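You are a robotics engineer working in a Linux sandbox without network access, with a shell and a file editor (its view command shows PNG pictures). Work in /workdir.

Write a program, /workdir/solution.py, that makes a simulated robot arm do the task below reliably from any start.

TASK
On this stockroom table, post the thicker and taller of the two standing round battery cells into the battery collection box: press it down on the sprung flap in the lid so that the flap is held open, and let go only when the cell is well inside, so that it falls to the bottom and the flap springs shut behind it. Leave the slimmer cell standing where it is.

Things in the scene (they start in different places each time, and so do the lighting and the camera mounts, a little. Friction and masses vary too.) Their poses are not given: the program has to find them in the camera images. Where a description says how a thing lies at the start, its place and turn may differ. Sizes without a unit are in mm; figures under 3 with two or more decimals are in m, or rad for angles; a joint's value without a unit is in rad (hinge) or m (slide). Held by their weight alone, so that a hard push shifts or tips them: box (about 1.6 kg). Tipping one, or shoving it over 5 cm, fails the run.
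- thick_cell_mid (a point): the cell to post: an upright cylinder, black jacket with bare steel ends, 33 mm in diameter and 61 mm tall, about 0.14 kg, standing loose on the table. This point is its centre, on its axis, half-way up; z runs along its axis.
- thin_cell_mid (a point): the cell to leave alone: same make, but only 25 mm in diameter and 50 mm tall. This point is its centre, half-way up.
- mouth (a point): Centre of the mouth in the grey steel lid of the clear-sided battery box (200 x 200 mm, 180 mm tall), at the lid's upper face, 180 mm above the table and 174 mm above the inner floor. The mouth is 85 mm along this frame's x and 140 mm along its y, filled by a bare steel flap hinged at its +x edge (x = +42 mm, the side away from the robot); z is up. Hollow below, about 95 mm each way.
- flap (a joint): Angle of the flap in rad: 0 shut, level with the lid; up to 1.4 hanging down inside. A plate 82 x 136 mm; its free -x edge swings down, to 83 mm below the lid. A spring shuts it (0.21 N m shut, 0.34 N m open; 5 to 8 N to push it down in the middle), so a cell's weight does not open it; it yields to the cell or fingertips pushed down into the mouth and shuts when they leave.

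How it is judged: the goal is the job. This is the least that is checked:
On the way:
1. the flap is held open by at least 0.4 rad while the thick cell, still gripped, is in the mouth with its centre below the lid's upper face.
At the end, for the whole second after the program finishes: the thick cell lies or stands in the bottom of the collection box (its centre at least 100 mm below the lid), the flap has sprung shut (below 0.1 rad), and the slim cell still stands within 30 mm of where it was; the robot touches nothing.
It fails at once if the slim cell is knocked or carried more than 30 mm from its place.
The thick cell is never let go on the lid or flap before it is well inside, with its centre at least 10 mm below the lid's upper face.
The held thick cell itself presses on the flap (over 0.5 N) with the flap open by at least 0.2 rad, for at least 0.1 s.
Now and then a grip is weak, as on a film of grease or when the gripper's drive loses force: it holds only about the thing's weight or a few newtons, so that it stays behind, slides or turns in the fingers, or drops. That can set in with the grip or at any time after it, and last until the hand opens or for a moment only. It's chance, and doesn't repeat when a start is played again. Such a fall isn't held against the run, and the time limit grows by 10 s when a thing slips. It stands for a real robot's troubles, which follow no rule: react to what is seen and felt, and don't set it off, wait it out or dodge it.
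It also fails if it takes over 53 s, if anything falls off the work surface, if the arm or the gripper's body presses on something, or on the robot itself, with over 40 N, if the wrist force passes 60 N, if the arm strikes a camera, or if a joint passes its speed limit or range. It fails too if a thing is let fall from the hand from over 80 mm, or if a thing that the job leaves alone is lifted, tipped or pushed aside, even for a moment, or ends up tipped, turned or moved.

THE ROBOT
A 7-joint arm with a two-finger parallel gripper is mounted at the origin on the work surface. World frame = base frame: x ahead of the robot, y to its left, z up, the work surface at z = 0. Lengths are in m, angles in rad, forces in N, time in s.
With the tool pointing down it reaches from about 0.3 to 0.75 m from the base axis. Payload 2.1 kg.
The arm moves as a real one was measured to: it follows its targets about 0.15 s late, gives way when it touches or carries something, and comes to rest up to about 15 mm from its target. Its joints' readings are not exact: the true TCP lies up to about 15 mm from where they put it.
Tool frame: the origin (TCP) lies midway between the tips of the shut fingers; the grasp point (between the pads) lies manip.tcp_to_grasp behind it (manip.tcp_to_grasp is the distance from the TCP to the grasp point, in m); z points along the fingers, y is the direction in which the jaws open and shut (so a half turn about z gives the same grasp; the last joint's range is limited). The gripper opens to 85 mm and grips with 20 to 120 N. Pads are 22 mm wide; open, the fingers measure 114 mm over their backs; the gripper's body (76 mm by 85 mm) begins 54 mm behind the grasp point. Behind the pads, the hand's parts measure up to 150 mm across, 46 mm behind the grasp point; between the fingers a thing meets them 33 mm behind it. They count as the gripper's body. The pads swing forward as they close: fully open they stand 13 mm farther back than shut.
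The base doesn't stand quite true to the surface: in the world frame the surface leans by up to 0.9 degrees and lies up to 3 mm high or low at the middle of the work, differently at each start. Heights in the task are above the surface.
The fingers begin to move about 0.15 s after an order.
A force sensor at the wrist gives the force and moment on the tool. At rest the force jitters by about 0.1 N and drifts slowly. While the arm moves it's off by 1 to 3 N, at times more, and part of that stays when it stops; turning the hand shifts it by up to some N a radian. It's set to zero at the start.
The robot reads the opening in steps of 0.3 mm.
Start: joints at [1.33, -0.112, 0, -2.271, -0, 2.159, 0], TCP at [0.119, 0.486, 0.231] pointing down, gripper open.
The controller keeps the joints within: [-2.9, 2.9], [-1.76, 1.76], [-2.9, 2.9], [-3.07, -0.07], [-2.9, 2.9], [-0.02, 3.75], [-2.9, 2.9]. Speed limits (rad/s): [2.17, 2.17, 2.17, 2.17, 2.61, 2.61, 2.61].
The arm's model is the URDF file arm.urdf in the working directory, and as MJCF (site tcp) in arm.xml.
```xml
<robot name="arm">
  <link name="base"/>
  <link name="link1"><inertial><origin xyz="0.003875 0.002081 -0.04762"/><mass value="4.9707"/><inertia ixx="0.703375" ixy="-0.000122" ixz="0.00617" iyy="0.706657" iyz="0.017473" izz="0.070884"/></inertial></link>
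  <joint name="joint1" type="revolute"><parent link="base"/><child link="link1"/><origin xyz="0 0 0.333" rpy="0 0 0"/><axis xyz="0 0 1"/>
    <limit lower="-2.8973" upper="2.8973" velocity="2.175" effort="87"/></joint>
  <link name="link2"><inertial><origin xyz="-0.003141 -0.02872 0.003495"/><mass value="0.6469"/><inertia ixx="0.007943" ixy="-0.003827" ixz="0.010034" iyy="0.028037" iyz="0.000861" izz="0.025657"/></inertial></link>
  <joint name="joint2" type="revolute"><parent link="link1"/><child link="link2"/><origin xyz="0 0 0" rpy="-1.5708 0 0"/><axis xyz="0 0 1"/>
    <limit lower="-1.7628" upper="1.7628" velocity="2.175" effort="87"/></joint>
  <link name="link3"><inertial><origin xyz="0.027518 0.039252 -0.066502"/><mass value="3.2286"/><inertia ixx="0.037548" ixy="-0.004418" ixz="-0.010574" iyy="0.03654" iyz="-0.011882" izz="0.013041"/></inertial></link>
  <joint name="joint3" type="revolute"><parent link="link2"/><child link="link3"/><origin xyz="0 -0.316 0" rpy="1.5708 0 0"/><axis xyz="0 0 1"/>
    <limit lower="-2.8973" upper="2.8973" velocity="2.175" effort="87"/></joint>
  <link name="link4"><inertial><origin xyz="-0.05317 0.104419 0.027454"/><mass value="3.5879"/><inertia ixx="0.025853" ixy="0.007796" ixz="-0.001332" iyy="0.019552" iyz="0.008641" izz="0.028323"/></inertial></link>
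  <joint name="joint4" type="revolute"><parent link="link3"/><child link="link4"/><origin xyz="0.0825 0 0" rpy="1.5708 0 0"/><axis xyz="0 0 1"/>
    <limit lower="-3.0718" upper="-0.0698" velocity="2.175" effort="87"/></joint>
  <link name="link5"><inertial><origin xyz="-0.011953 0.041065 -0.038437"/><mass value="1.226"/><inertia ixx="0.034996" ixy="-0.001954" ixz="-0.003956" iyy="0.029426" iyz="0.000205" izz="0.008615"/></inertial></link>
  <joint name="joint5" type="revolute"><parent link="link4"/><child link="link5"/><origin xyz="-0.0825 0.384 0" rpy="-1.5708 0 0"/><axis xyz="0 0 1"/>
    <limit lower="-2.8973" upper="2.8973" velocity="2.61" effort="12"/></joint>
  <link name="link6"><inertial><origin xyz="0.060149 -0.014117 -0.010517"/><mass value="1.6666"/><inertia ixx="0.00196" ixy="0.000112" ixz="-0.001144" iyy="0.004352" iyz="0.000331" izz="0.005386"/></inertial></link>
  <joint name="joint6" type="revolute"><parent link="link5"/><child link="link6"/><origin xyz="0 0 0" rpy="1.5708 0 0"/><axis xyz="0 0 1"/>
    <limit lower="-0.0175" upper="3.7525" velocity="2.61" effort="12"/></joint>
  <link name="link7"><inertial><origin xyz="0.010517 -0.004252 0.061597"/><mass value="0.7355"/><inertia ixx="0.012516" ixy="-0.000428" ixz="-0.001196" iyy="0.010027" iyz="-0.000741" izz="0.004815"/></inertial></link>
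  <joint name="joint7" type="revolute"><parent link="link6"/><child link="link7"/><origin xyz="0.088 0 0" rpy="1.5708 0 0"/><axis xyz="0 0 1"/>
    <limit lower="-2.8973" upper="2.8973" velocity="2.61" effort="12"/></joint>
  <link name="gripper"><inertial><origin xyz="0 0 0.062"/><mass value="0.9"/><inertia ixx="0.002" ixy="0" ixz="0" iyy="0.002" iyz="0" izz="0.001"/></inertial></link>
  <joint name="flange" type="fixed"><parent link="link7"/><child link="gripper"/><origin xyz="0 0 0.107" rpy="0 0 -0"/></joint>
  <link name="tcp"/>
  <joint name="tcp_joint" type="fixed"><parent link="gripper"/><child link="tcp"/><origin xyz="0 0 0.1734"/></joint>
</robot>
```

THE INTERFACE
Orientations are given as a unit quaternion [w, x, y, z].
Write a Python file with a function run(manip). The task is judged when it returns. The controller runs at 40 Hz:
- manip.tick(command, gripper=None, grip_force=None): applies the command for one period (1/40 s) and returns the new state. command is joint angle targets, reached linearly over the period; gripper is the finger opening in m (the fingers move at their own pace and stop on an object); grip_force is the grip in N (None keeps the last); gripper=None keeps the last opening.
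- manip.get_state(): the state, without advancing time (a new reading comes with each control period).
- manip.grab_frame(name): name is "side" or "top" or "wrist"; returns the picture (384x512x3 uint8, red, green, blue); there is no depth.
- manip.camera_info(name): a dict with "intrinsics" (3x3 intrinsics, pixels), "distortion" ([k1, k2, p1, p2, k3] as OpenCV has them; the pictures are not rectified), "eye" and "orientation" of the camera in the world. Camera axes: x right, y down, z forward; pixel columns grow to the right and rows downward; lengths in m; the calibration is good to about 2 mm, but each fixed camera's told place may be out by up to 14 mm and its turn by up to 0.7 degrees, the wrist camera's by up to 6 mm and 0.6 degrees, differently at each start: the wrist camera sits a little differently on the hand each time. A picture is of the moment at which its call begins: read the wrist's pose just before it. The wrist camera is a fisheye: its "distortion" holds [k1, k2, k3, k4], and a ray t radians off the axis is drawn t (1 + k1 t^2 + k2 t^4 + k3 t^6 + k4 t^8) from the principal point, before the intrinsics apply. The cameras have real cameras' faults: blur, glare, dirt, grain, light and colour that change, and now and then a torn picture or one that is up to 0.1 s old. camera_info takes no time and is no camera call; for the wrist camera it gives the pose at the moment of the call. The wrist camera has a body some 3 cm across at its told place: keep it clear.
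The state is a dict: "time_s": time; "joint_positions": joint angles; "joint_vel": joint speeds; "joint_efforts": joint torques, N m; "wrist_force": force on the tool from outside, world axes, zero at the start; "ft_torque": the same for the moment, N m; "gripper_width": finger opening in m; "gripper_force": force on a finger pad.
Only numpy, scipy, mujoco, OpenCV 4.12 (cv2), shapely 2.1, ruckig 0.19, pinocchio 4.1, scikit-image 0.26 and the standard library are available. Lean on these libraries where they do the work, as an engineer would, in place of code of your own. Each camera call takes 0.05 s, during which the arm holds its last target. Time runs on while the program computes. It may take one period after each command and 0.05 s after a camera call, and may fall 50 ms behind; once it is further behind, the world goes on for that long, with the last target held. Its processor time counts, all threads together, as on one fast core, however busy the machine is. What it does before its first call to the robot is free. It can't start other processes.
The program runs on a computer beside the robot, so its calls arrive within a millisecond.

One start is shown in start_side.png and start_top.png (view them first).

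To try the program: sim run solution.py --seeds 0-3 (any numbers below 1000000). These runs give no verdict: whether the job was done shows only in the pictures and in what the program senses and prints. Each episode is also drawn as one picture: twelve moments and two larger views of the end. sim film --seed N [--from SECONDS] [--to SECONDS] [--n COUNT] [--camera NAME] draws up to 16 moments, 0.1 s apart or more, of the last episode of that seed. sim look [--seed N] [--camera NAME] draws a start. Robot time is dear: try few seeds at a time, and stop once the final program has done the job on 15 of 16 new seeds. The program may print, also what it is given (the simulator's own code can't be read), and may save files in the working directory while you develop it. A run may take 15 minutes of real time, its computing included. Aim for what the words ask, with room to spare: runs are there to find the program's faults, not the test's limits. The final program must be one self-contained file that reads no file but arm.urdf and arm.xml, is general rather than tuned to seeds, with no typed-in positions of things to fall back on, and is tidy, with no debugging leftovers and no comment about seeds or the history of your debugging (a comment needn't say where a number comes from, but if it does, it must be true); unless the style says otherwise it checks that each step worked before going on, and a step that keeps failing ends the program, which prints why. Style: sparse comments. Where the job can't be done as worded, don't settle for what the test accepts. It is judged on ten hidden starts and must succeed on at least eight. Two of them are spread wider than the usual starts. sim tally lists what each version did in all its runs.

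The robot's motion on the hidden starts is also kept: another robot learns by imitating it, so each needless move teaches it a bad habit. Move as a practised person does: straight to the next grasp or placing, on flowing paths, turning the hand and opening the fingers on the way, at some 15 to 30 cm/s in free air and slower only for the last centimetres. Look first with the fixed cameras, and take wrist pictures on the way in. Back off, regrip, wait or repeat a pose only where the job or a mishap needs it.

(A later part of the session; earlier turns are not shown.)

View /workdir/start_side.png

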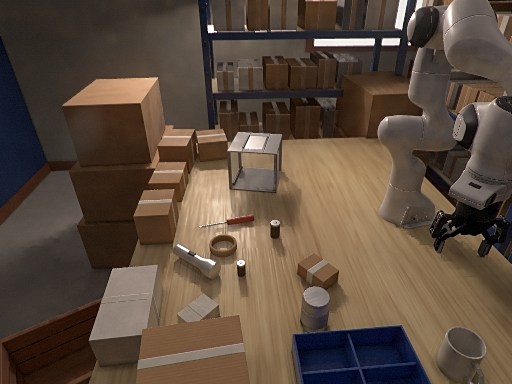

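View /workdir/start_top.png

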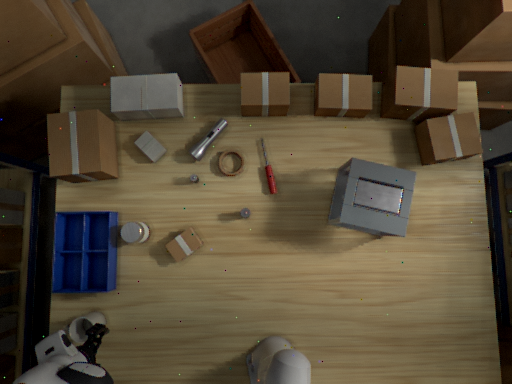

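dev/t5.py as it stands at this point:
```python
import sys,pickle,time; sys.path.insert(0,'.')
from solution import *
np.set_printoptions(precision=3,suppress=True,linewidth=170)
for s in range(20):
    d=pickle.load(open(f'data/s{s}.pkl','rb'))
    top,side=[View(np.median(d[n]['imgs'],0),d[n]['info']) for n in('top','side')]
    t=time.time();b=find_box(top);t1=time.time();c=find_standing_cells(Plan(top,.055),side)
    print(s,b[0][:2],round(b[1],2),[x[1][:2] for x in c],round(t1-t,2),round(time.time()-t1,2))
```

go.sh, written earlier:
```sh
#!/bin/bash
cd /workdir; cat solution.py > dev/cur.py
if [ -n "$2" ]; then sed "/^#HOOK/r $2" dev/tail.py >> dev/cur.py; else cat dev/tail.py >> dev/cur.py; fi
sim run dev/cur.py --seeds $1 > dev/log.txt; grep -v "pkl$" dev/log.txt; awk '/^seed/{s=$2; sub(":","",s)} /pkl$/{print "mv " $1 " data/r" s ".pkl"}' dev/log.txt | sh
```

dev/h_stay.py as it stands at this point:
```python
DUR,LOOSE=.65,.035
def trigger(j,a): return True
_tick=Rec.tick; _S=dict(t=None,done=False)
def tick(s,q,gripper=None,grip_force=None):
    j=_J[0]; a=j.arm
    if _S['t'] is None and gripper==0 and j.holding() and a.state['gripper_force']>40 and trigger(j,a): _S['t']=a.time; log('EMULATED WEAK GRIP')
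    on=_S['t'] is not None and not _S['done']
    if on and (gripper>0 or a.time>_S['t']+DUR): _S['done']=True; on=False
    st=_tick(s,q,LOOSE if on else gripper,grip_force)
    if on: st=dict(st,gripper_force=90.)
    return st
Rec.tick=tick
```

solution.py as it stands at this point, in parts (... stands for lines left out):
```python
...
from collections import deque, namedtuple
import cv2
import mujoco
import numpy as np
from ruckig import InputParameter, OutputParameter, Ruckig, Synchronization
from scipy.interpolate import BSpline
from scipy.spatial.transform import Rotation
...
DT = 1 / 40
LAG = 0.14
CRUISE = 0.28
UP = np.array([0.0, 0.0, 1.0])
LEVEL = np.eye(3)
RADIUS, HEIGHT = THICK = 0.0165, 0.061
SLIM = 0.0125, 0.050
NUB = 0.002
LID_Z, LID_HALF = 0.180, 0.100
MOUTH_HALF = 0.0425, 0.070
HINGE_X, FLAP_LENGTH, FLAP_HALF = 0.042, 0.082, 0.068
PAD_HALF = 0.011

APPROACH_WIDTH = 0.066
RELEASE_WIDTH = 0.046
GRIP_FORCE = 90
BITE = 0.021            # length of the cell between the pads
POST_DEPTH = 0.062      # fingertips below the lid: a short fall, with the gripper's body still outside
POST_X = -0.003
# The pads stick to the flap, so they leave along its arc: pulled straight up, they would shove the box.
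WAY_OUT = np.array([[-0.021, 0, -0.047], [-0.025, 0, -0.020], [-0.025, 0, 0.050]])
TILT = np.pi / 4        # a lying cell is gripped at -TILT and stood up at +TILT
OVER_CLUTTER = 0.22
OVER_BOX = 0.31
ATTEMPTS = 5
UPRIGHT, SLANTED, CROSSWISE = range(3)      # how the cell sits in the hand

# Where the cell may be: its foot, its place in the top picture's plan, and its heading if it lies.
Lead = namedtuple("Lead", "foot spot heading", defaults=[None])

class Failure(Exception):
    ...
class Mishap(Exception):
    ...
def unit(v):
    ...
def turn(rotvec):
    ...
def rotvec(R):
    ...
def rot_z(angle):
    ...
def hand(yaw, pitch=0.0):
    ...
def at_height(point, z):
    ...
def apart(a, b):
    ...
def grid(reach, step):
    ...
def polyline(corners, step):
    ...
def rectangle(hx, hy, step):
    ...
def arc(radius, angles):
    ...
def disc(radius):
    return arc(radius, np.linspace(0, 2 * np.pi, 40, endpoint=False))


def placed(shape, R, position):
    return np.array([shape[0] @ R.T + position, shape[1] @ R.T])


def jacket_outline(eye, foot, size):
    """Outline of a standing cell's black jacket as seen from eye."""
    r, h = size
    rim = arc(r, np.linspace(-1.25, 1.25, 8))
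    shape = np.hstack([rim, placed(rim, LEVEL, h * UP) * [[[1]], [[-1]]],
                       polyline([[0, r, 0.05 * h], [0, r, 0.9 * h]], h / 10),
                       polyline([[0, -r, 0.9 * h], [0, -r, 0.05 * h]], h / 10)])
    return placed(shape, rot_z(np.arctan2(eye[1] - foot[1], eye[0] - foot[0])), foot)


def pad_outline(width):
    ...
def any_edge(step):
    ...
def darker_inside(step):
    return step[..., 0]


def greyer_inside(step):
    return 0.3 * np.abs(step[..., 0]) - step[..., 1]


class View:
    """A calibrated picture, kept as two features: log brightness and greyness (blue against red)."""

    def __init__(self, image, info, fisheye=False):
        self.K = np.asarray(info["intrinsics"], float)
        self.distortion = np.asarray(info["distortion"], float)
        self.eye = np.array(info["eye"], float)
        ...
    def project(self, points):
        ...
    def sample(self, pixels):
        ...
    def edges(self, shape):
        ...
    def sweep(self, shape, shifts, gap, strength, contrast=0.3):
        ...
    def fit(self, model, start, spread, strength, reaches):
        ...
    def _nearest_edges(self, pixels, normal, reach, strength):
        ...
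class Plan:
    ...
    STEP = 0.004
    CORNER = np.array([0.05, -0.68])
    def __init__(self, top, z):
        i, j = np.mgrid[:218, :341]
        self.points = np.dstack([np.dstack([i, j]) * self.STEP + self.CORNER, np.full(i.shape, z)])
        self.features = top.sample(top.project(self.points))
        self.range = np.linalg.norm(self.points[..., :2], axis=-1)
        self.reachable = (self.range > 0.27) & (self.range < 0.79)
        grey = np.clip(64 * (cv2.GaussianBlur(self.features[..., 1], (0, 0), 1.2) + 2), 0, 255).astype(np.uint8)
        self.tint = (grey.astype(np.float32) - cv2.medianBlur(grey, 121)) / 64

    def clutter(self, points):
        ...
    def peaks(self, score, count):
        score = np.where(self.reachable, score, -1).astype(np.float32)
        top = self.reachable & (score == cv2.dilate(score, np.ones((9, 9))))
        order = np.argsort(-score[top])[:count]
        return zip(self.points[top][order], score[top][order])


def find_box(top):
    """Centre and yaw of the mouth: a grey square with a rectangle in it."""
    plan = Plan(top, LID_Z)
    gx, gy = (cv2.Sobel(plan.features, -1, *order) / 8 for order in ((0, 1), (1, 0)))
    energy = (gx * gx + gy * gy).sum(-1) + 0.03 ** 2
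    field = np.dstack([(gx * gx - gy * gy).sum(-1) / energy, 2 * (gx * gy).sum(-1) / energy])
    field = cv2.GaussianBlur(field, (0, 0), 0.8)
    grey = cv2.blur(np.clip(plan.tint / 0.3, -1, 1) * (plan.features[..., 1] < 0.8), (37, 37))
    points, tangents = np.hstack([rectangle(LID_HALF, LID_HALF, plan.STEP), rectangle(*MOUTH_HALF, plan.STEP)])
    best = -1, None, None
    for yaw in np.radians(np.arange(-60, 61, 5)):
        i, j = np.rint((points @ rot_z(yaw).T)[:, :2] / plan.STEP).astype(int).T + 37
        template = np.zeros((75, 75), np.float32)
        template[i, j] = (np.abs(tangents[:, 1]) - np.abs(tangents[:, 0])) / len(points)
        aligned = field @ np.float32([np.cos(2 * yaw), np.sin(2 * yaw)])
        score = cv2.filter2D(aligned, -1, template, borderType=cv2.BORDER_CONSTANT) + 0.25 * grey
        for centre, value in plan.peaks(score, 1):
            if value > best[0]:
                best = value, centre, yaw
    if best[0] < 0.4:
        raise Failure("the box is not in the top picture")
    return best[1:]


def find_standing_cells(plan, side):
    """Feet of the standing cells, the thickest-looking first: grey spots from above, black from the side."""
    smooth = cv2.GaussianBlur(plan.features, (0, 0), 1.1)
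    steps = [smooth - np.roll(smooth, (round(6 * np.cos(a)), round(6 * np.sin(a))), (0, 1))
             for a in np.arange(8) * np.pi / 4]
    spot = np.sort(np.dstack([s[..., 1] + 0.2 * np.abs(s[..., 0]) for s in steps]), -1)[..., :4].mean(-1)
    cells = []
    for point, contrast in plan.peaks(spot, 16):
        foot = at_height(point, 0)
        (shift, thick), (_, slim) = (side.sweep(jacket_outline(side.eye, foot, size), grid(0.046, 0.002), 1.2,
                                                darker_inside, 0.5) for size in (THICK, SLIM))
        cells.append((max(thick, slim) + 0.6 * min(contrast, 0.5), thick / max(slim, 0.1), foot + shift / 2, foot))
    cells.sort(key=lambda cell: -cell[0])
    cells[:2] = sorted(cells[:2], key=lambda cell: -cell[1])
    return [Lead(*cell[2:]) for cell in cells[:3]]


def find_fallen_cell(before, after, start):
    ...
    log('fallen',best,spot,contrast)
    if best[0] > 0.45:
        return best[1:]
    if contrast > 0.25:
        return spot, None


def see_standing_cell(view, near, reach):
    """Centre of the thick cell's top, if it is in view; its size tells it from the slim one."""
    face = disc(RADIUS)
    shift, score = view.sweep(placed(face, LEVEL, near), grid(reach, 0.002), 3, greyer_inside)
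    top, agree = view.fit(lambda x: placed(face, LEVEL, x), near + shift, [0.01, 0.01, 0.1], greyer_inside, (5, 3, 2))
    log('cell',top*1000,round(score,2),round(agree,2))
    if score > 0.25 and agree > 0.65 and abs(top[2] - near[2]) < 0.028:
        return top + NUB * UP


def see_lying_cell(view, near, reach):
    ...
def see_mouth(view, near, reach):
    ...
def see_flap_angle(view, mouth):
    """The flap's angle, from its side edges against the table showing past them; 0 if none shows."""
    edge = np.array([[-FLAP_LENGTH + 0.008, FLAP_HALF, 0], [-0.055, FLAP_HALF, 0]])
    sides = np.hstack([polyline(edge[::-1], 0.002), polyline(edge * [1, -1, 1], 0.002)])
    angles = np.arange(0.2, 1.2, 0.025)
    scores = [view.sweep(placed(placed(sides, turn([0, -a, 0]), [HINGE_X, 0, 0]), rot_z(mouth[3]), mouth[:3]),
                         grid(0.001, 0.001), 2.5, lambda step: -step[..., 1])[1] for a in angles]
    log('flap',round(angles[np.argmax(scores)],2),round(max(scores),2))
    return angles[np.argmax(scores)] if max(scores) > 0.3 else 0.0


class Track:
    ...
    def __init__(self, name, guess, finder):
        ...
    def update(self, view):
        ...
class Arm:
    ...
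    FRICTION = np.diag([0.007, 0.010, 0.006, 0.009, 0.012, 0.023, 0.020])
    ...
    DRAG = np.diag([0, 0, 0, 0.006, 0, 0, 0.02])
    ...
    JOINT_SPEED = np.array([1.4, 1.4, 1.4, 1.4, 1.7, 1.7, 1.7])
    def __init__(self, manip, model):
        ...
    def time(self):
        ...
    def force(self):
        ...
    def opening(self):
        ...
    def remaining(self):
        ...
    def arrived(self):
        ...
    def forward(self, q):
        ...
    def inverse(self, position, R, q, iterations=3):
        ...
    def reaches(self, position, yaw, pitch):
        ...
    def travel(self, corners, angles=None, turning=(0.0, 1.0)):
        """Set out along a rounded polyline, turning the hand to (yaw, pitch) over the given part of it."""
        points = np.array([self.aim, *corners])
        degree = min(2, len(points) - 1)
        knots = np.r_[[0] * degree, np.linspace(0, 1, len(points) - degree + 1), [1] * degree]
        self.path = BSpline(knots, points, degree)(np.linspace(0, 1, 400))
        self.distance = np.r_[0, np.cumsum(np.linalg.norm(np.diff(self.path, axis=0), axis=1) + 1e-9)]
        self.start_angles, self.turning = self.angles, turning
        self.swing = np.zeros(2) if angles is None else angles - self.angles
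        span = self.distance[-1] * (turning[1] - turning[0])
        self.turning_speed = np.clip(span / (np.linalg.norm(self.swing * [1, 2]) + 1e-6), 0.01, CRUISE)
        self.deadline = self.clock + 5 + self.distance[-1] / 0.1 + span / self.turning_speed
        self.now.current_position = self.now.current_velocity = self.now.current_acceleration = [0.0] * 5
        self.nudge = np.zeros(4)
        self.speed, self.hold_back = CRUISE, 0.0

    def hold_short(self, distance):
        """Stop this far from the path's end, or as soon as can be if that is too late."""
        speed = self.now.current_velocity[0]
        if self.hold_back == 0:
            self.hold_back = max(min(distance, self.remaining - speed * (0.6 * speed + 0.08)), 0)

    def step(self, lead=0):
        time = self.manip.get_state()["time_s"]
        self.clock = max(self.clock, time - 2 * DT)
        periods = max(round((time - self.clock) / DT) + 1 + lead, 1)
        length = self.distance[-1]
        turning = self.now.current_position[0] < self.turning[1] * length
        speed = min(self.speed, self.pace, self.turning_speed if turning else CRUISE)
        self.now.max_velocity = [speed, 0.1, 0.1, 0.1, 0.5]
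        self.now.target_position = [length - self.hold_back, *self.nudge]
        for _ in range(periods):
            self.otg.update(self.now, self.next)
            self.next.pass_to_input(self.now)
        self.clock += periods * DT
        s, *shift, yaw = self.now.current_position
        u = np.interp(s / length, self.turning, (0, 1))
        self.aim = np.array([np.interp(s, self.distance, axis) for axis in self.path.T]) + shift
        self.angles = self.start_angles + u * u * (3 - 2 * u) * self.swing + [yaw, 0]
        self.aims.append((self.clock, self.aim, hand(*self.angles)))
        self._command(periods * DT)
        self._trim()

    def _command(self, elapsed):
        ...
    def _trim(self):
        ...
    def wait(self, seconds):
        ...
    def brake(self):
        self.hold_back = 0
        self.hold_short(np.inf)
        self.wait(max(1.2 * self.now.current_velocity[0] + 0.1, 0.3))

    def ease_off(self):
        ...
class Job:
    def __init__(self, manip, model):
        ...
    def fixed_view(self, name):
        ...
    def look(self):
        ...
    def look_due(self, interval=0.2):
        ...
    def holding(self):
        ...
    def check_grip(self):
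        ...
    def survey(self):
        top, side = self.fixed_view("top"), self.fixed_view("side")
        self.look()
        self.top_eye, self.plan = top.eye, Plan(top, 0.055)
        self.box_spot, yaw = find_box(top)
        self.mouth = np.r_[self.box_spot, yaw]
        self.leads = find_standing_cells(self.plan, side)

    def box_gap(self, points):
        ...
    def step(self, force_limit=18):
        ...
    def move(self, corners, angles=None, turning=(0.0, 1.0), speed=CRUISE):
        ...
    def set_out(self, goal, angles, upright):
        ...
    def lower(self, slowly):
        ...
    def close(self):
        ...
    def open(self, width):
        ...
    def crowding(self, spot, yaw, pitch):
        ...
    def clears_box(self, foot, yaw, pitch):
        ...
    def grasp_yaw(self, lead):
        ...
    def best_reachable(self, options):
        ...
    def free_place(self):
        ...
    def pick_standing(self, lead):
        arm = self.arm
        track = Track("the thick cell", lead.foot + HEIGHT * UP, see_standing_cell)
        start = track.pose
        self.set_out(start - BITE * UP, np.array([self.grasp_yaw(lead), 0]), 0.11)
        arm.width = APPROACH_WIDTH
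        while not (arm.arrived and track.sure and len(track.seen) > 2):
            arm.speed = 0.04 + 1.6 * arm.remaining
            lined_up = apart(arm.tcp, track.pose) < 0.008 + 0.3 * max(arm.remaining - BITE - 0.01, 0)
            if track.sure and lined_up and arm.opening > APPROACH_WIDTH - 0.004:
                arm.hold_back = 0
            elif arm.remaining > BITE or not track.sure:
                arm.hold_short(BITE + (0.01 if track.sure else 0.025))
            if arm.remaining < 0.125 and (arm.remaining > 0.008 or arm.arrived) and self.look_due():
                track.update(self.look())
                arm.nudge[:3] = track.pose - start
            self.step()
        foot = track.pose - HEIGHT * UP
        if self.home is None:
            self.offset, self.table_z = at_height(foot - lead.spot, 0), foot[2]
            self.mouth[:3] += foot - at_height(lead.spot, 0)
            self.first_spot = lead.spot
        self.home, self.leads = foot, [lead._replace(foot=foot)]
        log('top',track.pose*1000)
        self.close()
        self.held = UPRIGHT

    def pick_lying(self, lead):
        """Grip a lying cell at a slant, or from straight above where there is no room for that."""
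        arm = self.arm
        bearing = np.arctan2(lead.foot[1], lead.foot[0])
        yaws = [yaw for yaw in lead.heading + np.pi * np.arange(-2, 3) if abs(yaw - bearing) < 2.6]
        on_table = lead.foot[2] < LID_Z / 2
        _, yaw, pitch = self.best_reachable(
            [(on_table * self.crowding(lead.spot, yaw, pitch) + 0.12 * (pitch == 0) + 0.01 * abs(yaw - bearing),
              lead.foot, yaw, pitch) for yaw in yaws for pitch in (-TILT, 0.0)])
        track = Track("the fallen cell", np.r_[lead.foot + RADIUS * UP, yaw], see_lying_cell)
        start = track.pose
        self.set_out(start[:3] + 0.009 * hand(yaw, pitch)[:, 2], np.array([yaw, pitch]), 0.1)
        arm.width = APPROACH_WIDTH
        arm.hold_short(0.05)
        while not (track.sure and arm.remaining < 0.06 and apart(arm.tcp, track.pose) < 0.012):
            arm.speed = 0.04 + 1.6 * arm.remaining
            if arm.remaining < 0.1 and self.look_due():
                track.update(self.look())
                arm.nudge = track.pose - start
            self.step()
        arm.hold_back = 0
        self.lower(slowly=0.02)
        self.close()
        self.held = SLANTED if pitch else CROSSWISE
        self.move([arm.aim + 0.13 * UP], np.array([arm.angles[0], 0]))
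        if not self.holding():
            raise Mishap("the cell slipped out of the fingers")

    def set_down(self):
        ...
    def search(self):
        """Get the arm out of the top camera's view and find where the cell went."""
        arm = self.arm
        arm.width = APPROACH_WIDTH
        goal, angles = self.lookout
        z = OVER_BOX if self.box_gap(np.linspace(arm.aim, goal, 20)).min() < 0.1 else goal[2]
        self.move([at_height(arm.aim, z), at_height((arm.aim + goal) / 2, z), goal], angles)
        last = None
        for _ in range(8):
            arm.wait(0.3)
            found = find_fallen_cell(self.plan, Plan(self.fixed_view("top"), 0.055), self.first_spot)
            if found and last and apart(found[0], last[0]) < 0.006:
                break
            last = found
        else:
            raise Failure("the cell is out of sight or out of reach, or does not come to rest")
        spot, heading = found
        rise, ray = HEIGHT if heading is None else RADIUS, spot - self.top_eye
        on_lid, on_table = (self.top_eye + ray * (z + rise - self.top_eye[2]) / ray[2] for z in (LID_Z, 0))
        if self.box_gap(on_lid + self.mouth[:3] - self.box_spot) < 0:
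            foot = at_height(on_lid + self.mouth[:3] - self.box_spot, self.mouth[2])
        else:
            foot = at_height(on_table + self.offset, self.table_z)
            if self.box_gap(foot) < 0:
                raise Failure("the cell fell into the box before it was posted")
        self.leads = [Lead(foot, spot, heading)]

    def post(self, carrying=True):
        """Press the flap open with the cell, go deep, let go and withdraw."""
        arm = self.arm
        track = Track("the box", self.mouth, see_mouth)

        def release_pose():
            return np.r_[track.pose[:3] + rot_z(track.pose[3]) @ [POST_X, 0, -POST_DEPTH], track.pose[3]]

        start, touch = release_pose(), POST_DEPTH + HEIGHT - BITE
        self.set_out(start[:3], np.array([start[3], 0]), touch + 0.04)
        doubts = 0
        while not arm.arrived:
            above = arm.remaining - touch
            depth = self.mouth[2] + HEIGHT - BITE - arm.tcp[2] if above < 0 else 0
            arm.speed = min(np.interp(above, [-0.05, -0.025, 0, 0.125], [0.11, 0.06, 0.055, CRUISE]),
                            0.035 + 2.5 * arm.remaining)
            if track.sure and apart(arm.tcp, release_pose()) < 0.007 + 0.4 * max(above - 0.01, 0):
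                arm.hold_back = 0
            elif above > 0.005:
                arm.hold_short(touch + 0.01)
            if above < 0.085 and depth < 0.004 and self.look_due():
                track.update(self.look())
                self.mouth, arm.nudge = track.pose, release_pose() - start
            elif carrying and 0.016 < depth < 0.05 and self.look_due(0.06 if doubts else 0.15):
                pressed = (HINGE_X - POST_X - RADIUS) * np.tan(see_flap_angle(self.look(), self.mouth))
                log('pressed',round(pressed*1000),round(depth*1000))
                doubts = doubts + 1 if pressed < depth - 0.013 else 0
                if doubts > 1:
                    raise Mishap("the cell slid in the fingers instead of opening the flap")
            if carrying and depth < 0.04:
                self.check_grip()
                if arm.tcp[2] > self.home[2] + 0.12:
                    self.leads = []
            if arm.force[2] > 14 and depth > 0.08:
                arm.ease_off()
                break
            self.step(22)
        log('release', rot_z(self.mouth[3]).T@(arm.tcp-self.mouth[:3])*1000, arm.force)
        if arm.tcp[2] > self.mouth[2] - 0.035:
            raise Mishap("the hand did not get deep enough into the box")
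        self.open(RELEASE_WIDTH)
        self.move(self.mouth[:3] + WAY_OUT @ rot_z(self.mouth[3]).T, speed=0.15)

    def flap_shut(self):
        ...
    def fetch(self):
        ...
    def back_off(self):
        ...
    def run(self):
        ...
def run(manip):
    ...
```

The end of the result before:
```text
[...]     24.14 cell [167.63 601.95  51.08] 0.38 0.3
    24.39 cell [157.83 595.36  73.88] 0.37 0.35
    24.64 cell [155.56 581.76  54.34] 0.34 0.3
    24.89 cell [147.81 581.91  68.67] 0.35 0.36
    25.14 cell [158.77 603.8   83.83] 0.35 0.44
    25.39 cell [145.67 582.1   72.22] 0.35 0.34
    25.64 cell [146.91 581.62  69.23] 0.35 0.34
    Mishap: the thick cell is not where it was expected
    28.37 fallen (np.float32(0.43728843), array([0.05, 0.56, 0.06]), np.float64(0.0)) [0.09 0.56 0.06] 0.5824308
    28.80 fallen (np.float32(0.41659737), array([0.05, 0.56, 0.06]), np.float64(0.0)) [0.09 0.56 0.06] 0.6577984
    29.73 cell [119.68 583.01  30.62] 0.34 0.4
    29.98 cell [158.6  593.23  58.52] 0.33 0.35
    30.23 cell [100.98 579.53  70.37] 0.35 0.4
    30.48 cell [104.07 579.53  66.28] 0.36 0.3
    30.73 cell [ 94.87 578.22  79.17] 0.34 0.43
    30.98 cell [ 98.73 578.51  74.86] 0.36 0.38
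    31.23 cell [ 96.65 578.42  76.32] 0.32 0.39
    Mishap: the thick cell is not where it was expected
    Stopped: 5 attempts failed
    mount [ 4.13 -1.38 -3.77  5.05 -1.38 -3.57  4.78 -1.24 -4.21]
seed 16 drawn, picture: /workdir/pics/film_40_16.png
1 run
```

```bash
cd /workdir; cat > dev/t8.py <<'E'
import sys,pickle,time; sys.path.insert(0,'.')
from solution import *
np.set_printoptions(precision=2,suppress=True,linewidth=170)
for s in range(20):
    d=pickle.load(open(f'data/s{s}.pkl','rb'))
    top,side=[View(np.median(d[n]['imgs'],0),d[n]['info']) for n in('top','side')]
    plan=Plan(top,.055); L=find_standing_cells(plan,side)
    smooth = cv2.GaussianBlur(plan.features, (0, 0), 1.1)
    steps = [smooth - np.roll(smooth, (round(6 * np.cos(a)), round(6 * np.sin(a))), (0, 1)) for a in np.arange(8) * np.pi / 4]
    st=np.sort(np.dstack([q[..., 1] + 0.2 * np.abs(q[..., 0]) for q in steps]), -1)
    spot=st[...,:4].mean(-1); rows=[]
    for p,c in plan.peaks(spot,16):
        sc=[top.sweep(placed(disc(r),LEVEL,at_height(p,h)),grid(.008,.001),1,greyer_inside,.25)[1] for r,h in (THICK,SLIM)]
        i,j=np.rint((p[:2]-plan.CORNER)/plan.STEP).astype(int)
        k=0 if apart(p,L[0].spot)<.005 else 1 if apart(p,L[1].spot)<.005 else 2
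        rows.append((k,c,st[i,j,:2].mean(),*sc,max(sc)))
    R=np.array(rows); print(s,R[R[:,0]==0][0,1:],R[R[:,0]==1][0,1:],R[R[:,0]==2].max(0)[1:])
E
python3 dev/t8.py
```

```text
0 [0.61 0.56 0.95 0.81 0.95] [0.55 0.54 0.69 0.94 0.94] [0.63 0.33 0.79 0.8  0.8 ]
1 [0.57 0.54 0.94 0.84 0.94] [0.65 0.65 0.78 0.95 0.95] [0.51 0.36 0.78 0.84 0.84]
2 [0.68 0.64 0.95 0.83 0.95] [0.53 0.51 0.86 0.91 0.91] [0.71 0.56 0.91 0.97 0.97]
3 [0.34 0.28 0.88 0.66 0.88] [0.62 0.6  0.78 0.92 0.92] [0.62 0.35 0.86 0.87 0.87]
4 [0.56 0.55 0.94 0.84 0.94] [0.54 0.51 0.81 0.94 0.94] [0.5  0.31 0.83 0.9  0.9 ]
5 [0.59 0.56 0.91 0.83 0.91] [0.51 0.5  0.7  0.91 0.91] [0.59 0.5  0.78 0.92 0.92]
6 [0.53 0.5  0.95 0.82 0.95] [0.59 0.56 0.84 0.95 0.95] [0.74 0.72 0.88 0.93 0.93]
7 [0.52 0.5  0.93 0.75 0.93] [0.66 0.65 0.73 0.95 0.95] [0.47 0.4  0.82 0.84 0.84]
8 [0.69 0.65 0.98 0.81 0.98] [0.69 0.68 0.92 0.96 0.96] [0.54 0.52 0.86 0.86 0.86]
9 [0.55 0.47 0.92 0.78 0.92] [0.56 0.55 0.67 0.93 0.93] [0.7  0.44 0.79 0.85 0.85]
10 [0.44 0.41 0.93 0.65 0.93] [0.53 0.51 0.74 0.93 0.93] [0.62 0.48 0.78 0.86 0.86]
11 [0.42 0.4  0.84 0.7  0.84] [0.39 0.38 0.6  0.88 0.88] [0.33 0.29 0.74 0.75 0.75]
12 [0.48 0.43 0.95 0.75 0.95] [0.53 0.52 0.65 0.91 0.91] [0.63 0.51 0.85 0.96 0.96]
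13 [0.6  0.59 0.97 0.73 0.97] [0.57 0.57 0.86 0.93 0.93] [0.62 0.44 0.89 0.91 0.91]
14 [0.63 0.61 0.93 0.88 0.93] [0.73 0.72 0.84 0.96 0.96] [0.62 0.37 0.78 0.85 0.85]
15 [0.57 0.55 0.94 0.86 0.94] [0.71 0.69 0.89 0.96 0.96] [0.64 0.5  0.83 0.96 0.96]
16 [0.45 0.42 0.94 0.79 0.94] [0.51 0.51 0.78 0.91 0.91] [0.75 0.53 0.95 0.96 0.96]
17 [0.78 0.73 0.95 0.92 0.95] [0.56 0.55 0.78 0.94 0.94] [0.69 0.53 0.84 0.84 0.84]
18 [0.56 0.55 0.95 0.81 0.95] [0.51 0.49 0.78 0.9  0.9 ] [0.55 0.38 0.87 0.93 0.93]
19 [0.44 0.41 0.93 0.67 0.93] [0.49 0.48 0.56 0.9  0.9 ] [0.59 0.32 0.84 0.92 0.92]
```

```bash
cd /workdir; python3 - <<'E'
s=open('solution.py').read()
def rep(a,b):
    global s
    assert s.count(a)==1,a
    s=s.replace(a,b)
a=s.index("def find_standing_cells("); b=s.index("def see_standing_cell(")
s=s[:a]+'''def find_thick_cell(top, plan, side):
    """The likeliest places of the thick cell: a grey disc of its size from above, a black jacket from the side."""
    smooth = cv2.GaussianBlur(plan.features, (0, 0), 1.1)
    steps = [smooth - np.roll(smooth, (round(6 * np.cos(a)), round(6 * np.sin(a))), (0, 1))
             for a in np.arange(8) * np.pi / 4]
    spots = np.sort(np.dstack([s[..., 1] + 0.2 * np.abs(s[..., 0]) for s in steps]), -1)[..., :3].mean(-1)
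    ranked = []
    for spot, contrast in plan.peaks(spots, 20):
        thick, slim = (top.sweep(placed(disc(r), LEVEL, at_height(spot, h)), grid(0.008, 0.001), 1, greyer_inside, 0.25)[1]
                       for r, h in (THICK, SLIM))
        foot = at_height(spot, 0)
        shift, jacket = side.sweep(jacket_outline(side.eye, foot), grid(0.046, 0.002), 1.2, darker_inside, 0.5)
        ranked.append((jacket + 2 * thick - slim + 0.6 * min(contrast, 0.5), Lead(foot + shift / 2, spot)))
    ranked.sort(key=lambda entry: -entry[0])
    log('rank',np.array([r[0] for r in ranked[:3]]))
    return [lead for _, lead in ranked[:3]]


def find_fallen_cell(before, after, hand_spot):
    """The place in the plan where the cell has appeared, and its heading if it lies."""
    change = after.features - before.features
    for k in range(2):
        change[..., k] -= surroundings(change[..., k], 41)
    change[apart(after.points, hand_spot) < 0.22] = 0
    x, y = np.mgrid[-8:9, -8:9] * after.STEP
    best = 0, None, None
    for heading in np.radians(np.arange(0, 180, 10)):
        along, across = x * np.cos(heading) + y * np.sin(heading), y * np.cos(heading) - x * np.sin(heading)
        bar = (np.abs(along) < 0.027) & (np.abs(across) < 0.013)
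        halves = [cv2.filter2D(-change[..., 0], -1, half / half.sum()) for half in (bar & (along > 0), bar & (along < 0))]
        spot, darkness = after.peaks(np.minimum(*halves), 1)[0]
        if darkness > best[0]:
            best = darkness, spot, heading
    spot, contrast = after.peaks(cv2.GaussianBlur(any_edge(change * np.float32([0.4, 1])), (0, 0), 2.5), 1)[0]
    log('fallen',best,spot,contrast)
    if best[0] > 0.45:
        return best[1:]
    if contrast > 0.2:
        return spot, None


'''+s[b:]
rep('''def jacket_outline(eye, foot, size):
    """Outline of a standing cell's black jacket as seen from eye."""
    r, h = size
''','''def jacket_outline(eye, foot):
    """Outline of the standing thick cell's black jacket as seen from eye."""
    r, h = THICK
''')
rep('''class View:''','''def surroundings(feature, size):
    """The median of a feature around each place."""
    return cv2.medianBlur(np.clip(64 * (feature + 2), 0, 255).astype(np.uint8), size).astype(np.float32) / 64 - 2


class View:''')
rep('''        self.range = np.linalg.norm(self.points[..., :2], axis=-1)
        self.reachable = (self.range > 0.27) & (self.range < 0.79)
        grey = np.clip(64 * (cv2.GaussianBlur(self.features[..., 1], (0, 0), 1.2) + 2), 0, 255).astype(np.uint8)
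        self.tint = (grey.astype(np.float32) - cv2.medianBlur(grey, 121)) / 64
''','''        radius = apart(self.points, 0 * UP)
        self.reachable = (radius > 0.27) & (radius < 0.79)
        grey = cv2.GaussianBlur(self.features[..., 1], (0, 0), 1.2)
        self.tint = grey - surroundings(grey, 121)

    def erase(self, spot):
        """Paint bare wood over the cell that stood at this spot."""
        hole = apart(self.points, spot) < 0.03
        for k in range(2):
            self.features[hole, k] = surroundings(self.features[..., k], 41)[hole]
        self.tint[hole] = 0
''')
rep("        return zip(self.points[top][order], score[top][order])","        return list(zip(self.points[top][order], score[top][order]))")
rep("""        for centre, value in plan.peaks(score, 1):
            if value > best[0]:
                best = value, centre, yaw
""","""        centre, value = plan.peaks(score, 1)[0]
        if value > best[0]:
            best = value, centre, yaw
""")
rep("self.leads = find_standing_cells(self.plan, side)","self.leads = find_thick_cell(top, self.plan, side)\n        self.leads.append(self.leads[0])")
rep("            self.first_spot = lead.spot\n","            self.plan.erase(lead.spot)\n")
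rep("0.055), self.first_spot)","0.055), goal)")
rep('''        if self.hold_back == 0:
            self.hold_back = max(min(distance, self.remaining - speed * (0.6 * speed + 0.08)), 0)
''','''        if distance != self.wanted_short:
            self.wanted_short = distance
            self.short = max(min(distance, self.remaining - speed * (0.6 * speed + 0.08)), 0)
''')
rep("self.speed, self.hold_back = CRUISE, 0.0","self.speed, self.short, self.wanted_short = CRUISE, 0.0, 0.0")
rep("[length - self.hold_back,","[length - self.short,")
rep("""        self.hold_back = 0
        self.hold_short(np.inf)""","""        self.hold_short(np.inf)""")
s=s.replace("arm.hold_back = 0","arm.hold_short(0)")
rep("""            elif arm.remaining > BITE or not track.sure:
                arm.hold_short(BITE + (0.01 if track.sure else 0.025))
            if arm.remaining < 0.125 and""","""            elif arm.remaining > BITE or not track.sure:
                arm.hold_short(BITE + (0.01 if track.sure else 0.025 if track.seen else 0.06))
            if arm.remaining < 0.135 and""")
rep("        arm.hold_short(0.05)\n        while not (track.sure and arm.remaining < 0.06 and apart(arm.tcp, track.pose) < 0.012):\n            arm.speed = 0.04 + 1.6 * arm.remaining\n            if arm.remaining < 0.1 and",
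    "        while not (track.sure and arm.remaining < 0.06 and apart(arm.tcp, track.pose) < 0.012):\n            arm.speed = 0.04 + 1.6 * arm.remaining\n            arm.hold_short(0.05 if track.seen else 0.1)\n            if arm.remaining < 0.12 and")
rep("np.arange(0.2, 1.2, 0.025)","np.arange(0.2, 1.0, 0.025)")
rep("if max(scores) > 0.3 else 0.0","if max(scores) > 0.33 else 0.0")
rep("BITE = 0.021 ","BITE = 0.020 ")
rep("OVER_BOX = 0.31","OVER_BOX = 0.30")
rep("""        self.close()
        self.held = UPRIGHT
""","""        self.close()
        self.held, self.overhang = UPRIGHT, arm.tcp[2] - foot[2]
""")
rep("touch = release_pose(), POST_DEPTH + HEIGHT - BITE","touch = release_pose(), POST_DEPTH + self.overhang")
rep("depth = self.mouth[2] + HEIGHT - BITE - arm.tcp[2]","depth = self.mouth[2] + self.overhang - arm.tcp[2]")
rep("""                pressed = (HINGE_X - POST_X - RADIUS) * np.tan(see_flap_angle(self.look(), self.mouth))
""","""                lever = HINGE_X - RADIUS - (arm.tcp - self.mouth[:3]) @ rot_z(self.mouth[3])[:, 0]
                pressed = lever * np.tan(see_flap_angle(self.look(), self.mouth))
""")
open('solution.py','w').write(s)
E
cat > dev/t5.py <<'E'
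import sys,pickle,time; sys.path.insert(0,'.')
import solution as S
from solution import *
np.set_printoptions(precision=2,suppress=True,linewidth=170)
S.log=lambda *a:print(*a,end=' ')
for s in range(20):
    d=pickle.load(open(f'data/s{s}.pkl','rb'))
    top,side=[View(np.median(d[n]['imgs'],0),d[n]['info']) for n in('top','side')]
    c=find_thick_cell(top,Plan(top,.055),side)
    print(s,[x[1][:2] for x in c])
E
python3 dev/t5.py; python3 dev/mock.py 0 5 | cut -c1-36 | paste - - - - -
```

```bash
cd /workdir; dev/go.sh 16 dev/h_stay.py | cut -c1-200 | grep -v -E "Lead|lid \["; sed 's/DUR,LOOSE=.65,.035/DUR,LOOSE=.42,.035/' dev/h_stay.py > dev/h_stay2.py; dev/go.sh 17 dev/h_stay2.py | cut -c1-200 | grep -v -E "Lead|lid \["
```

```text
rank [2.2  1.36 1.24] 0 [array([0.57, 0.43]), array([0.34, 0.24]), array([0.47, 0.18])]
rank [1.93 1.37 1.29] 1 [array([0.55, 0.2 ]), array([0.4 , 0.33]), array([0.37, 0.3 ])]
rank [2.18 1.67 1.59] 2 [array([0.54, 0.42]), array([0.37, 0.3 ]), array([0.48, 0.19])]
rank [2.22 1.53 1.53] 3 [array([0.46, 0.28]), array([0.35, 0.26]), array([0.43, 0.14])]
rank [2.09 1.42 1.26] 4 [array([0.44, 0.2 ]), array([0.61, 0.3 ]), array([0.36, 0.28])]
rank [2.09 1.34 1.24] 5 [array([0.42, 0.2 ]), array([0.35, 0.31]), array([0.31, 0.29])]
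rank [2.07 1.44 1.43] 6 [array([0.6, 0.1]), array([0.37, 0.3 ]), array([0.65, 0.38])]
rank [2.15 1.46 1.41] 7 [array([0.5 , 0.25]), array([0.39, 0.3 ]), array([0.38, 0.58])]
rank [2.1  1.57 1.54] 8 [array([0.55, 0.21]), array([0.38, 0.24]), array([0.54, 0.32])]
rank [2.14 1.38 1.25] 9 [array([0.41, 0.27]), array([0.55, 0.39]), array([0.51, 0.35])]
rank [2.21 1.42 1.25] 10 [array([0.47, 0.28]), array([0.37, 0.28]), array([0.41, 0.1 ])]
rank [1.91 1.3  1.29] 11 [array([0.35, 0.25]), array([0.45, 0.53]), array([0.39, 0.31])]
rank [2.14 1.53 1.41] 12 [array([0.51, 0.36]), array([0.39, 0.68]), array([0.37, 0.3 ])]
rank [2.3  1.5  1.49] 13 [array([0.57, 0.25]), array([0.48, 0.62]), array([0.44, 0.2 ])]
rank [2.08 1.42 1.4 ] 14 [array([0.42, 0.13]), array([0.37, 0.29]), array([0.53, 0.29])]
rank [2.17 1.54 1.51] 15 [array([0.44, 0.11]), array([0.42, 0.32]), array([0.58, 0.33])]
rank [2.1  1.46 1.44] 16 [array([0.55, 0.29]), array([0.39, 0.31]), array([0.38, 0.59])]
rank [2.   1.42 1.4 ] 17 [array([0.47, 0.14]), array([0.25, 0.68]), array([0.37, 0.67])]
rank [2.12 1.45 1.42] 18 [array([0.5 , 0.18]), array([0.37, 0.32]), array([0.47, 0.59])]
rank [2.21 1.47 1.44] 19 [array([0.53, 0.43]), array([0.39, 0.3 ]), array([0.35, 0.28])]
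0 None t=10.4 v=0.37 zmin=0.043 ['Th	0 stay t=12.9 v=0.37 zmin=0.042 ['Mi	0 drop t=30.5 v=0.59 zmin=0.011 ['Mi	0 slide t=20.9 v=0.46 zmin=0.014 ['M	0 lid t=29.6 v=0.54 zmin=0.018 ['Mis
1 None t=9.5 v=0.32 zmin=0.042 ['The	1 stay t=12.0 v=0.32 zmin=0.042 ['Mi	1 drop t=9.1 v=0.31 zmin=0.042 ['Mis	1 slide t=20.0 v=0.40 zmin=0.014 ['M	1 lid t=32.9 v=0.54 zmin=0.018 ['Mis
2 None t=10.3 v=0.32 zmin=0.042 ['Th	2 stay t=12.8 v=0.32 zmin=0.041 ['Mi	2 drop t=28.9 v=0.58 zmin=0.013 ['Mi	2 slide t=20.8 v=0.46 zmin=0.014 ['M	2 lid t=32.7 v=0.58 zmin=0.017 ['Mis
3 None t=10.0 v=0.28 zmin=0.041 ['Th	3 stay t=12.6 v=0.28 zmin=0.041 ['Mi	3 drop t=30.0 v=0.65 zmin=0.013 ['Mi	3 slide t=20.3 v=0.28 zmin=0.015 ['M	3 lid t=33.5 v=0.58 zmin=0.015 ['Mis
4 None t=9.5 v=0.38 zmin=0.041 ['The	4 stay t=11.9 v=0.38 zmin=0.041 ['Mi	4 drop t=33.2 v=0.65 zmin=0.014 ['Mi	4 slide t=19.9 v=0.38 zmin=0.014 ['M	4 lid t=29.7 v=0.59 zmin=0.016 ['Mis
```

```text
seed 16: ran (19.7 s, 0.6 s of it while the program computed)
  peaks (forces smoothed over 0.04 s; joint_speed as a share of its limit): {'wrist_N': 10.27, 'joint_speed': 0.32}
  printed:
    0.55 rank [2.07 1.64 1.53]
    2.50 cell [559.71 298.36  72.04] 0.88 0.98
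    2.75 cell [563.82 297.88  64.92] 0.94 1.0
    3.00 cell [562.64 297.49  66.09] 0.92 1.0
    3.25 cell [562.46 298.39  64.73] 0.89 1.0
    3.50 cell [562.4  298.12  64.12] 0.92 1.0
    3.67 top [562.46 298.12  66.73]
    4.08 grasp [562.99 298.21  45.83] 0.030987999999999998 64.05590415000916
    4.08 EMULATED WEAK GRIP
    Mishap: the grip went slack
    8.41 fallen (np.float32(0.04329298), array([0.45, 0.64, 0.06]), np.float64(0.6981317007977318)) [0.55 0.29 0.06] 1.1637933
    8.80 fallen (np.float32(0.067395255), array([0.36, 0.68, 0.06]), np.float64(1.5707963267948966)) [0.55 0.29 0.06] 1.1642945
    10.75 cell [556.73 297.43  82.81] 0.87 0.87
    10.97 cell [564.05 298.56  65.27] 0.94 1.0
    11.22 cell [563.1  297.94  66.01] 0.93 1.0
    11.47 cell [562.83 298.75  64.83] 0.9 1.0
    11.72 cell [562.87 298.83  64.17] 0.9 0.98
    11.88 top [562.87 298.75  66.83]
    12.28 grasp [561.37 298.76  46.33] 0.030987999999999998 62.7414608001709
    16.18 flap 0.55 0.75
    16.18 pressed 17 16
    16.38 flap 0.85 0.7
    16.38 pressed 42 39
    16.95 release [ -4.02  -0.63 -63.99] [-4.65  0.66 -1.54]
    18.35 BOX MOVED [ 6.9  -0.3   0.79]
    18.35 flap 0.2 0.06
    The thick cell is in the box and the flap has shut.
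    mount [ 4.13 -1.38 -3.77  5.05 -1.32 -3.94  4.75 -1.25 -4.24]
seed 16 drawn, picture: /workdir/pics/film_41_16.png
1 run
seed 17: ran (14.42 s, 0.38 s of it while the program computed)
  peaks (forces smoothed over 0.04 s; joint_speed as a share of its limit): {'wrist_N': 9.13, 'joint_speed': 0.39}
  printed:
    0.75 rank [1.98 1.39 1.37]
    2.80 cell [483.71 119.12  85.6 ] 0.85 0.7
    3.02 cell [486.98 119.1   74.48] 0.91 0.73
    3.27 cell [488.26 123.3   63.07] 0.95 0.9
    3.52 cell [488.04 123.85  62.84] 0.76 0.93
    3.90 top [488.04 123.3   65.07]
    4.30 grasp [485.43 121.76  41.87] 0.030987999999999998 69.47660565376282
    4.30 EMULATED WEAK GRIP
    Mishap: the grip went slack
    5.88 cell [487.62 119.12  74.31] 0.9 0.88
    6.10 cell [487.34 121.06  71.47] 0.91 0.82
    6.33 cell [487.91 123.98  62.92] 0.95 0.95
    6.58 cell [487.67 124.46  63.12] 0.9 1.0
    6.83 cell [487.45 125.22  61.89] 0.96 1.0
    6.97 top [487.67 124.46  64.92]
    7.38 grasp [485.31 124.62  41.52] 0.030987999999999998 70.33020973205566
    10.97 flap 0.57 0.69
    10.97 pressed 18 18
    11.18 flap 0.9 0.67
    11.18 pressed 46 41
    11.68 release [ -4.96  -0.91 -63.73] [-4.25 -0.8  -1.41]
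    13.07 BOX MOVED [8.05 0.54 1.11]
    13.07 flap 0.2 0.08
    The thick cell is in the box and the flap has shut.
    mount [-2.39 -1.26 -4.19 -1.78 -1.41 -4.19 -1.97 -1.29 -4.48]
seed 17 drawn, picture: /workdir/pics/film_42_17.png
1 run
```

```bash
cd /workdir; (echo "DUR,LOOSE=.2,.037
def trigger(j,a): return j.box_gap(a.tcp)<-.06 and a.tcp[2]<.29"; cat dev/h_base.txt) > dev/h_lid.py; dev/go.sh 18-19 dev/h_lid.py | cut -c1-200 | grep -v -E "Lead|lid \["
```

```text
seed 18: ran (39.62 s, 2.52 s of it while the program computed)
  peaks (forces smoothed over 0.04 s; joint_speed as a share of its limit): {'wrist_N': 5.38, 'joint_speed': 0.41}
  printed:
    0.57 rank [2.13 1.46 1.39]
    2.54 cell [504.99 168.97  77.53] 0.82 0.83
    2.77 cell [510.24 167.8   67.14] 0.94 0.93
    2.99 cell [509.06 167.86  68.63] 0.9 0.88
    3.22 cell [510.09 169.38  63.65] 0.94 0.95
    3.47 cell [510.05 169.68  63.11] 0.94 0.95
    3.62 top [510.05 169.38  65.65]
    4.02 grasp [507.93 167.93  43.02] 0.030987999999999998 68.18219304084778
    6.34 EMULATED WEAK GRIP
    Mishap: the grip went slack
    11.88 fallen (np.float32(0.43968242), array([ 0.61, -0.23,  0.06]), np.float64(0.3490658503988659)) [0.5  0.18 0.06] 1.2971648
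    12.32 fallen (np.float32(0.42516705), array([ 0.61, -0.23,  0.06]), np.float64(0.5235987755982988)) [0.5  0.18 0.06] 1.2968689
    14.34 cell [544.62 160.47  84.24] 0.17 0.21
    14.59 cell [546.6  160.22  85.48] 0.19 0.25
    14.84 cell [546.05 172.09  76.2 ] 0.25 0.28
    15.09 cell [492.41 128.37  54.88] 0.23 0.29
    15.34 cell [547.2  159.13  76.87] 0.24 0.31
    15.59 cell [546.43 168.89  77.18] 0.25 0.26
    15.84 cell [545.16 168.48  79.82] 0.24 0.25
    Mishap: the thick cell is not where it was expected
    19.23 fallen (np.float32(0.42951864), array([ 0.61, -0.24,  0.06]), np.float64(0.3490658503988659)) [0.5  0.18 0.06] 1.2989224
    19.68 fallen (np.float32(0.43563777), array([ 0.61, -0.23,  0.06]), np.float64(0.3490658503988659)) [0.5  0.18 0.06] 1.29571
    21.71 cell [542.82 160.99  87.55] 0.18 0.22
    21.96 cell [548.82 161.07  80.34] 0.19 0.23
    22.21 cell [482.32 130.03  48.9 ] 0.26 0.36
    22.46 cell [491.61 128.17  64.91] 0.23 0.31
    22.71 cell [547.09 168.82  76.92] 0.24 0.26
    22.96 cell [546.   168.48  78.02] 0.25 0.26
    23.21 cell [545.44 168.58  79.69] 0.25 0.26
    Mishap: the thick cell is not where it was expected
    26.59 fallen (np.float32(0.43290102), array([ 0.61, -0.23,  0.06]), np.float64(0.3490658503988659)) [0.5  0.18 0.06] 1.2961084
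    27.07 fallen (np.float32(0.43601197), array([ 0.61, -0.23,  0.06]), np.float64(0.3490658503988659)) [0.5  0.18 0.06] 1.2949007
    29.10 cell [546.11 163.89  81.64] 0.2 0.24
    29.35 cell [546.84 158.78  84.02] 0.2 0.27
    29.60 cell [478.74 130.65  63.66] 0.27 0.32
    29.85 cell [491.62 127.53  65.36] 0.23 0.33
    30.10 cell [547.11 168.32  76.74] 0.25 0.29
    30.35 cell [545.19 168.56  80.25] 0.25 0.26
    30.60 cell [545.4  167.92  79.44] 0.25 0.28
    Mishap: the thick cell is not where it was expected
    33.98 fallen (np.float32(0.4267332), array([ 0.61, -0.23,  0.06]), np.float64(0.3490658503988659)) [0.5  0.18 0.06] 1.2978075
    34.42 fallen (np.float32(0.43371877), array([ 0.61, -0.23,  0.06]), np.float64(0.3490658503988659)) [0.5  0.18 0.06] 1.2957915
    36.44 cell [539.12 162.92  94.24] 0.18 0.21
    36.67 cell [548.93 160.    81.99] 0.21 0.26
    36.92 cell [544.42 170.79  79.4 ] 0.24 0.33
    37.17 cell [544.05 172.44  83.17] 0.23 0.23
    37.42 cell [548.18 168.13  74.66] 0.24 0.3
    37.67 cell [543.09 172.4   85.47] 0.24 0.27
    37.92 cell [543.66 169.92  83.64] 0.25 0.27
    Mishap: the thick cell is not where it was expected
    Stopped: 5 attempts failed
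    mount [ 4.73 -3.21 -4.47  5.56 -3.3  -4.4   4.72 -3.18 -4.85]
seed 19: ran (53.17 s, 2.64 s of it while the program computed)
  peaks (forces smoothed over 0.04 s; joint_speed as a share of its limit): {'wrist_N': 4.46, 'joint_speed': 0.44}
  printed:
    0.57 rank [2.21 1.46 1.43]
    2.29 cell [523.42 418.99  73.86] 0.8 0.92
    2.52 cell [529.   419.26  66.99] 0.93 1.0
    2.74 cell [526.9  418.4   71.12] 0.88 0.93
    2.97 cell [528.5  419.77  65.84] 0.89 1.0
    3.22 cell [528.6  419.92  65.13] 0.9 1.0
    3.37 top [528.5  419.77  67.84]
    3.77 grasp [526.09 418.65  46.98] 0.030987999999999998 65.26137471199036
    6.82 EMULATED WEAK GRIP
    Mishap: the grip went slack
    12.33 fallen (np.float32(0.47437185), array([ 0.63, -0.18,  0.06]), np.float64(1.0471975511965976)) [0.53 0.43 0.06] 1.1023605
    12.77 fallen (np.float32(0.46913043), array([ 0.63, -0.18,  0.06]), np.float64(1.0471975511965976)) [0.53 0.43 0.06] 1.108587
    16.02 lying [ 623.69 -205.25  204.6 ] 1.4 0.61
    16.27 lying [ 653.69 -232.75  204.6 ] 1.31 0.57
    16.52 lying [ 681.19 -247.75  204.6 ] 1.05 0.64
    16.77 lying [ 683.69 -242.75  204.6 ] 0.96 0.5
    17.02 lying [ 683.69 -247.75  204.6 ] 0.96 0.44
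    17.27 lying [ 673.69 -255.25  204.6 ] 1.57 0.44
    17.52 lying [ 673.69 -255.25  204.6 ] 1.57 0.42
    17.77 lying [ 671.19 -255.25  204.6 ] 1.57 0.43
    18.02 lying [ 671.19 -255.25  204.6 ] 1.57 0.42
    18.27 lying [ 671.19 -255.25  204.6 ] 1.57 0.44
    Mishap: the fallen cell is not where it was expected
    23.25 fallen (np.float32(0.4885046), array([ 0.63, -0.18,  0.06]), np.float64(1.0471975511965976)) [0.53 0.43 0.06] 1.1049657
    23.73 fallen (np.float32(0.4762982), array([ 0.63, -0.18,  0.06]), np.float64(1.0471975511965976)) [0.53 0.43 0.06] 1.1073456
    26.98 lying [ 623.69 -205.25  204.6 ] 1.4 0.58
    27.23 lying [ 651.19 -230.25  204.6 ] 1.4 0.56
    27.48 lying [ 681.19 -247.75  204.6 ] 1.05 0.62
    27.73 lying [ 681.19 -245.25  204.6 ] 0.87 0.44
    27.98 lying [ 673.69 -227.75  204.6 ] 1.48 0.39
    28.23 lying [ 671.19 -255.25  204.6 ] 1.57 0.34
    28.48 lying [ 668.69 -255.25  204.6 ] 1.48 0.38
    28.73 lying [ 671.19 -255.25  204.6 ] 1.48 0.42
    28.98 lying [ 671.19 -255.25  204.6 ] 1.48 0.44
    29.23 lying [ 671.19 -255.25  204.6 ] 1.48 0.43
    Mishap: the fallen cell is not where it was expected
    34.20 fallen (np.float32(0.48787254), array([ 0.63, -0.18,  0.06]), np.float64(1.0471975511965976)) [0.53 0.43 0.06] 1.1047417
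    34.72 fallen (np.float32(0.47900522), array([ 0.63, -0.18,  0.06]), np.float64(1.0471975511965976)) [0.53 0.43 0.06] 1.1056637
    37.97 lying [ 623.69 -205.25  204.6 ] 1.4 0.6
    38.19 lying [ 648.69 -230.25  204.6 ] 1.4 0.58
    38.42 lying [ 671.19 -235.25  204.6 ] 1.4 0.55
    38.67 lying [ 678.69 -240.25  204.6 ] 0.96 0.34
    38.92 lying [ 668.69 -255.25  204.6 ] 1.48 0.3
    39.17 lying [ 671.19 -222.75  204.6 ] 1.48 0.33
    39.42 lying [ 626.19 -237.75  204.6 ] 1.57 0.3
    39.67 lying [ 626.19 -237.75  204.6 ] 1.57 0.29
    39.92 lying [ 668.69 -255.25  204.6 ] 1.48 0.37
    40.17 lying [ 668.69 -255.25  204.6 ] 1.48 0.38
    Mishap: the fallen cell is not where it was expected
    45.14 fallen (np.float32(0.47528437), array([ 0.63, -0.18,  0.06]), np.float64(1.0471975511965976)) [0.53 0.43 0.06] 1.106751
    45.64 fallen (np.float32(0.4801555), array([ 0.63, -0.18,  0.06]), np.float64(1.0471975511965976)) [0.53 0.43 0.06] 1.1057848
    48.89 lying [ 623.69 -202.75  204.6 ] 1.4 0.59
    49.14 lying [ 651.19 -230.25  204.6 ] 1.4 0.55
    49.39 lying [ 681.19 -245.25  204.6 ] 1.05 0.63
    49.64 lying [ 681.19 -242.75  204.6 ] 0.87 0.39
    49.89 lying [ 673.69 -230.25  204.6 ] 1.48 0.38
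    50.14 lying [ 673.69 -222.75  204.6 ] 1.48 0.35
    50.39 lying [ 668.69 -255.25  204.6 ] 1.48 0.39
    50.64 lying [ 671.19 -255.25  204.6 ] 1.48 0.4
    50.89 lying [ 671.19 -255.25  204.6 ] 1.48 0.44
    51.14 lying [ 671.19 -255.25  204.6 ] 1.48 0.41
    Mishap: the fallen cell is not where it was expected
    Stopped: 5 attempts failed
    mount [ 2.49  0.87 -0.79  2.94  0.81 -0.69  2.78  0.83 -1.09]
seed 18 drawn, picture: /workdir/pics/film_44_18.png
seed 19 drawn, picture: /workdir/pics/film_44_19.png
2 run
```

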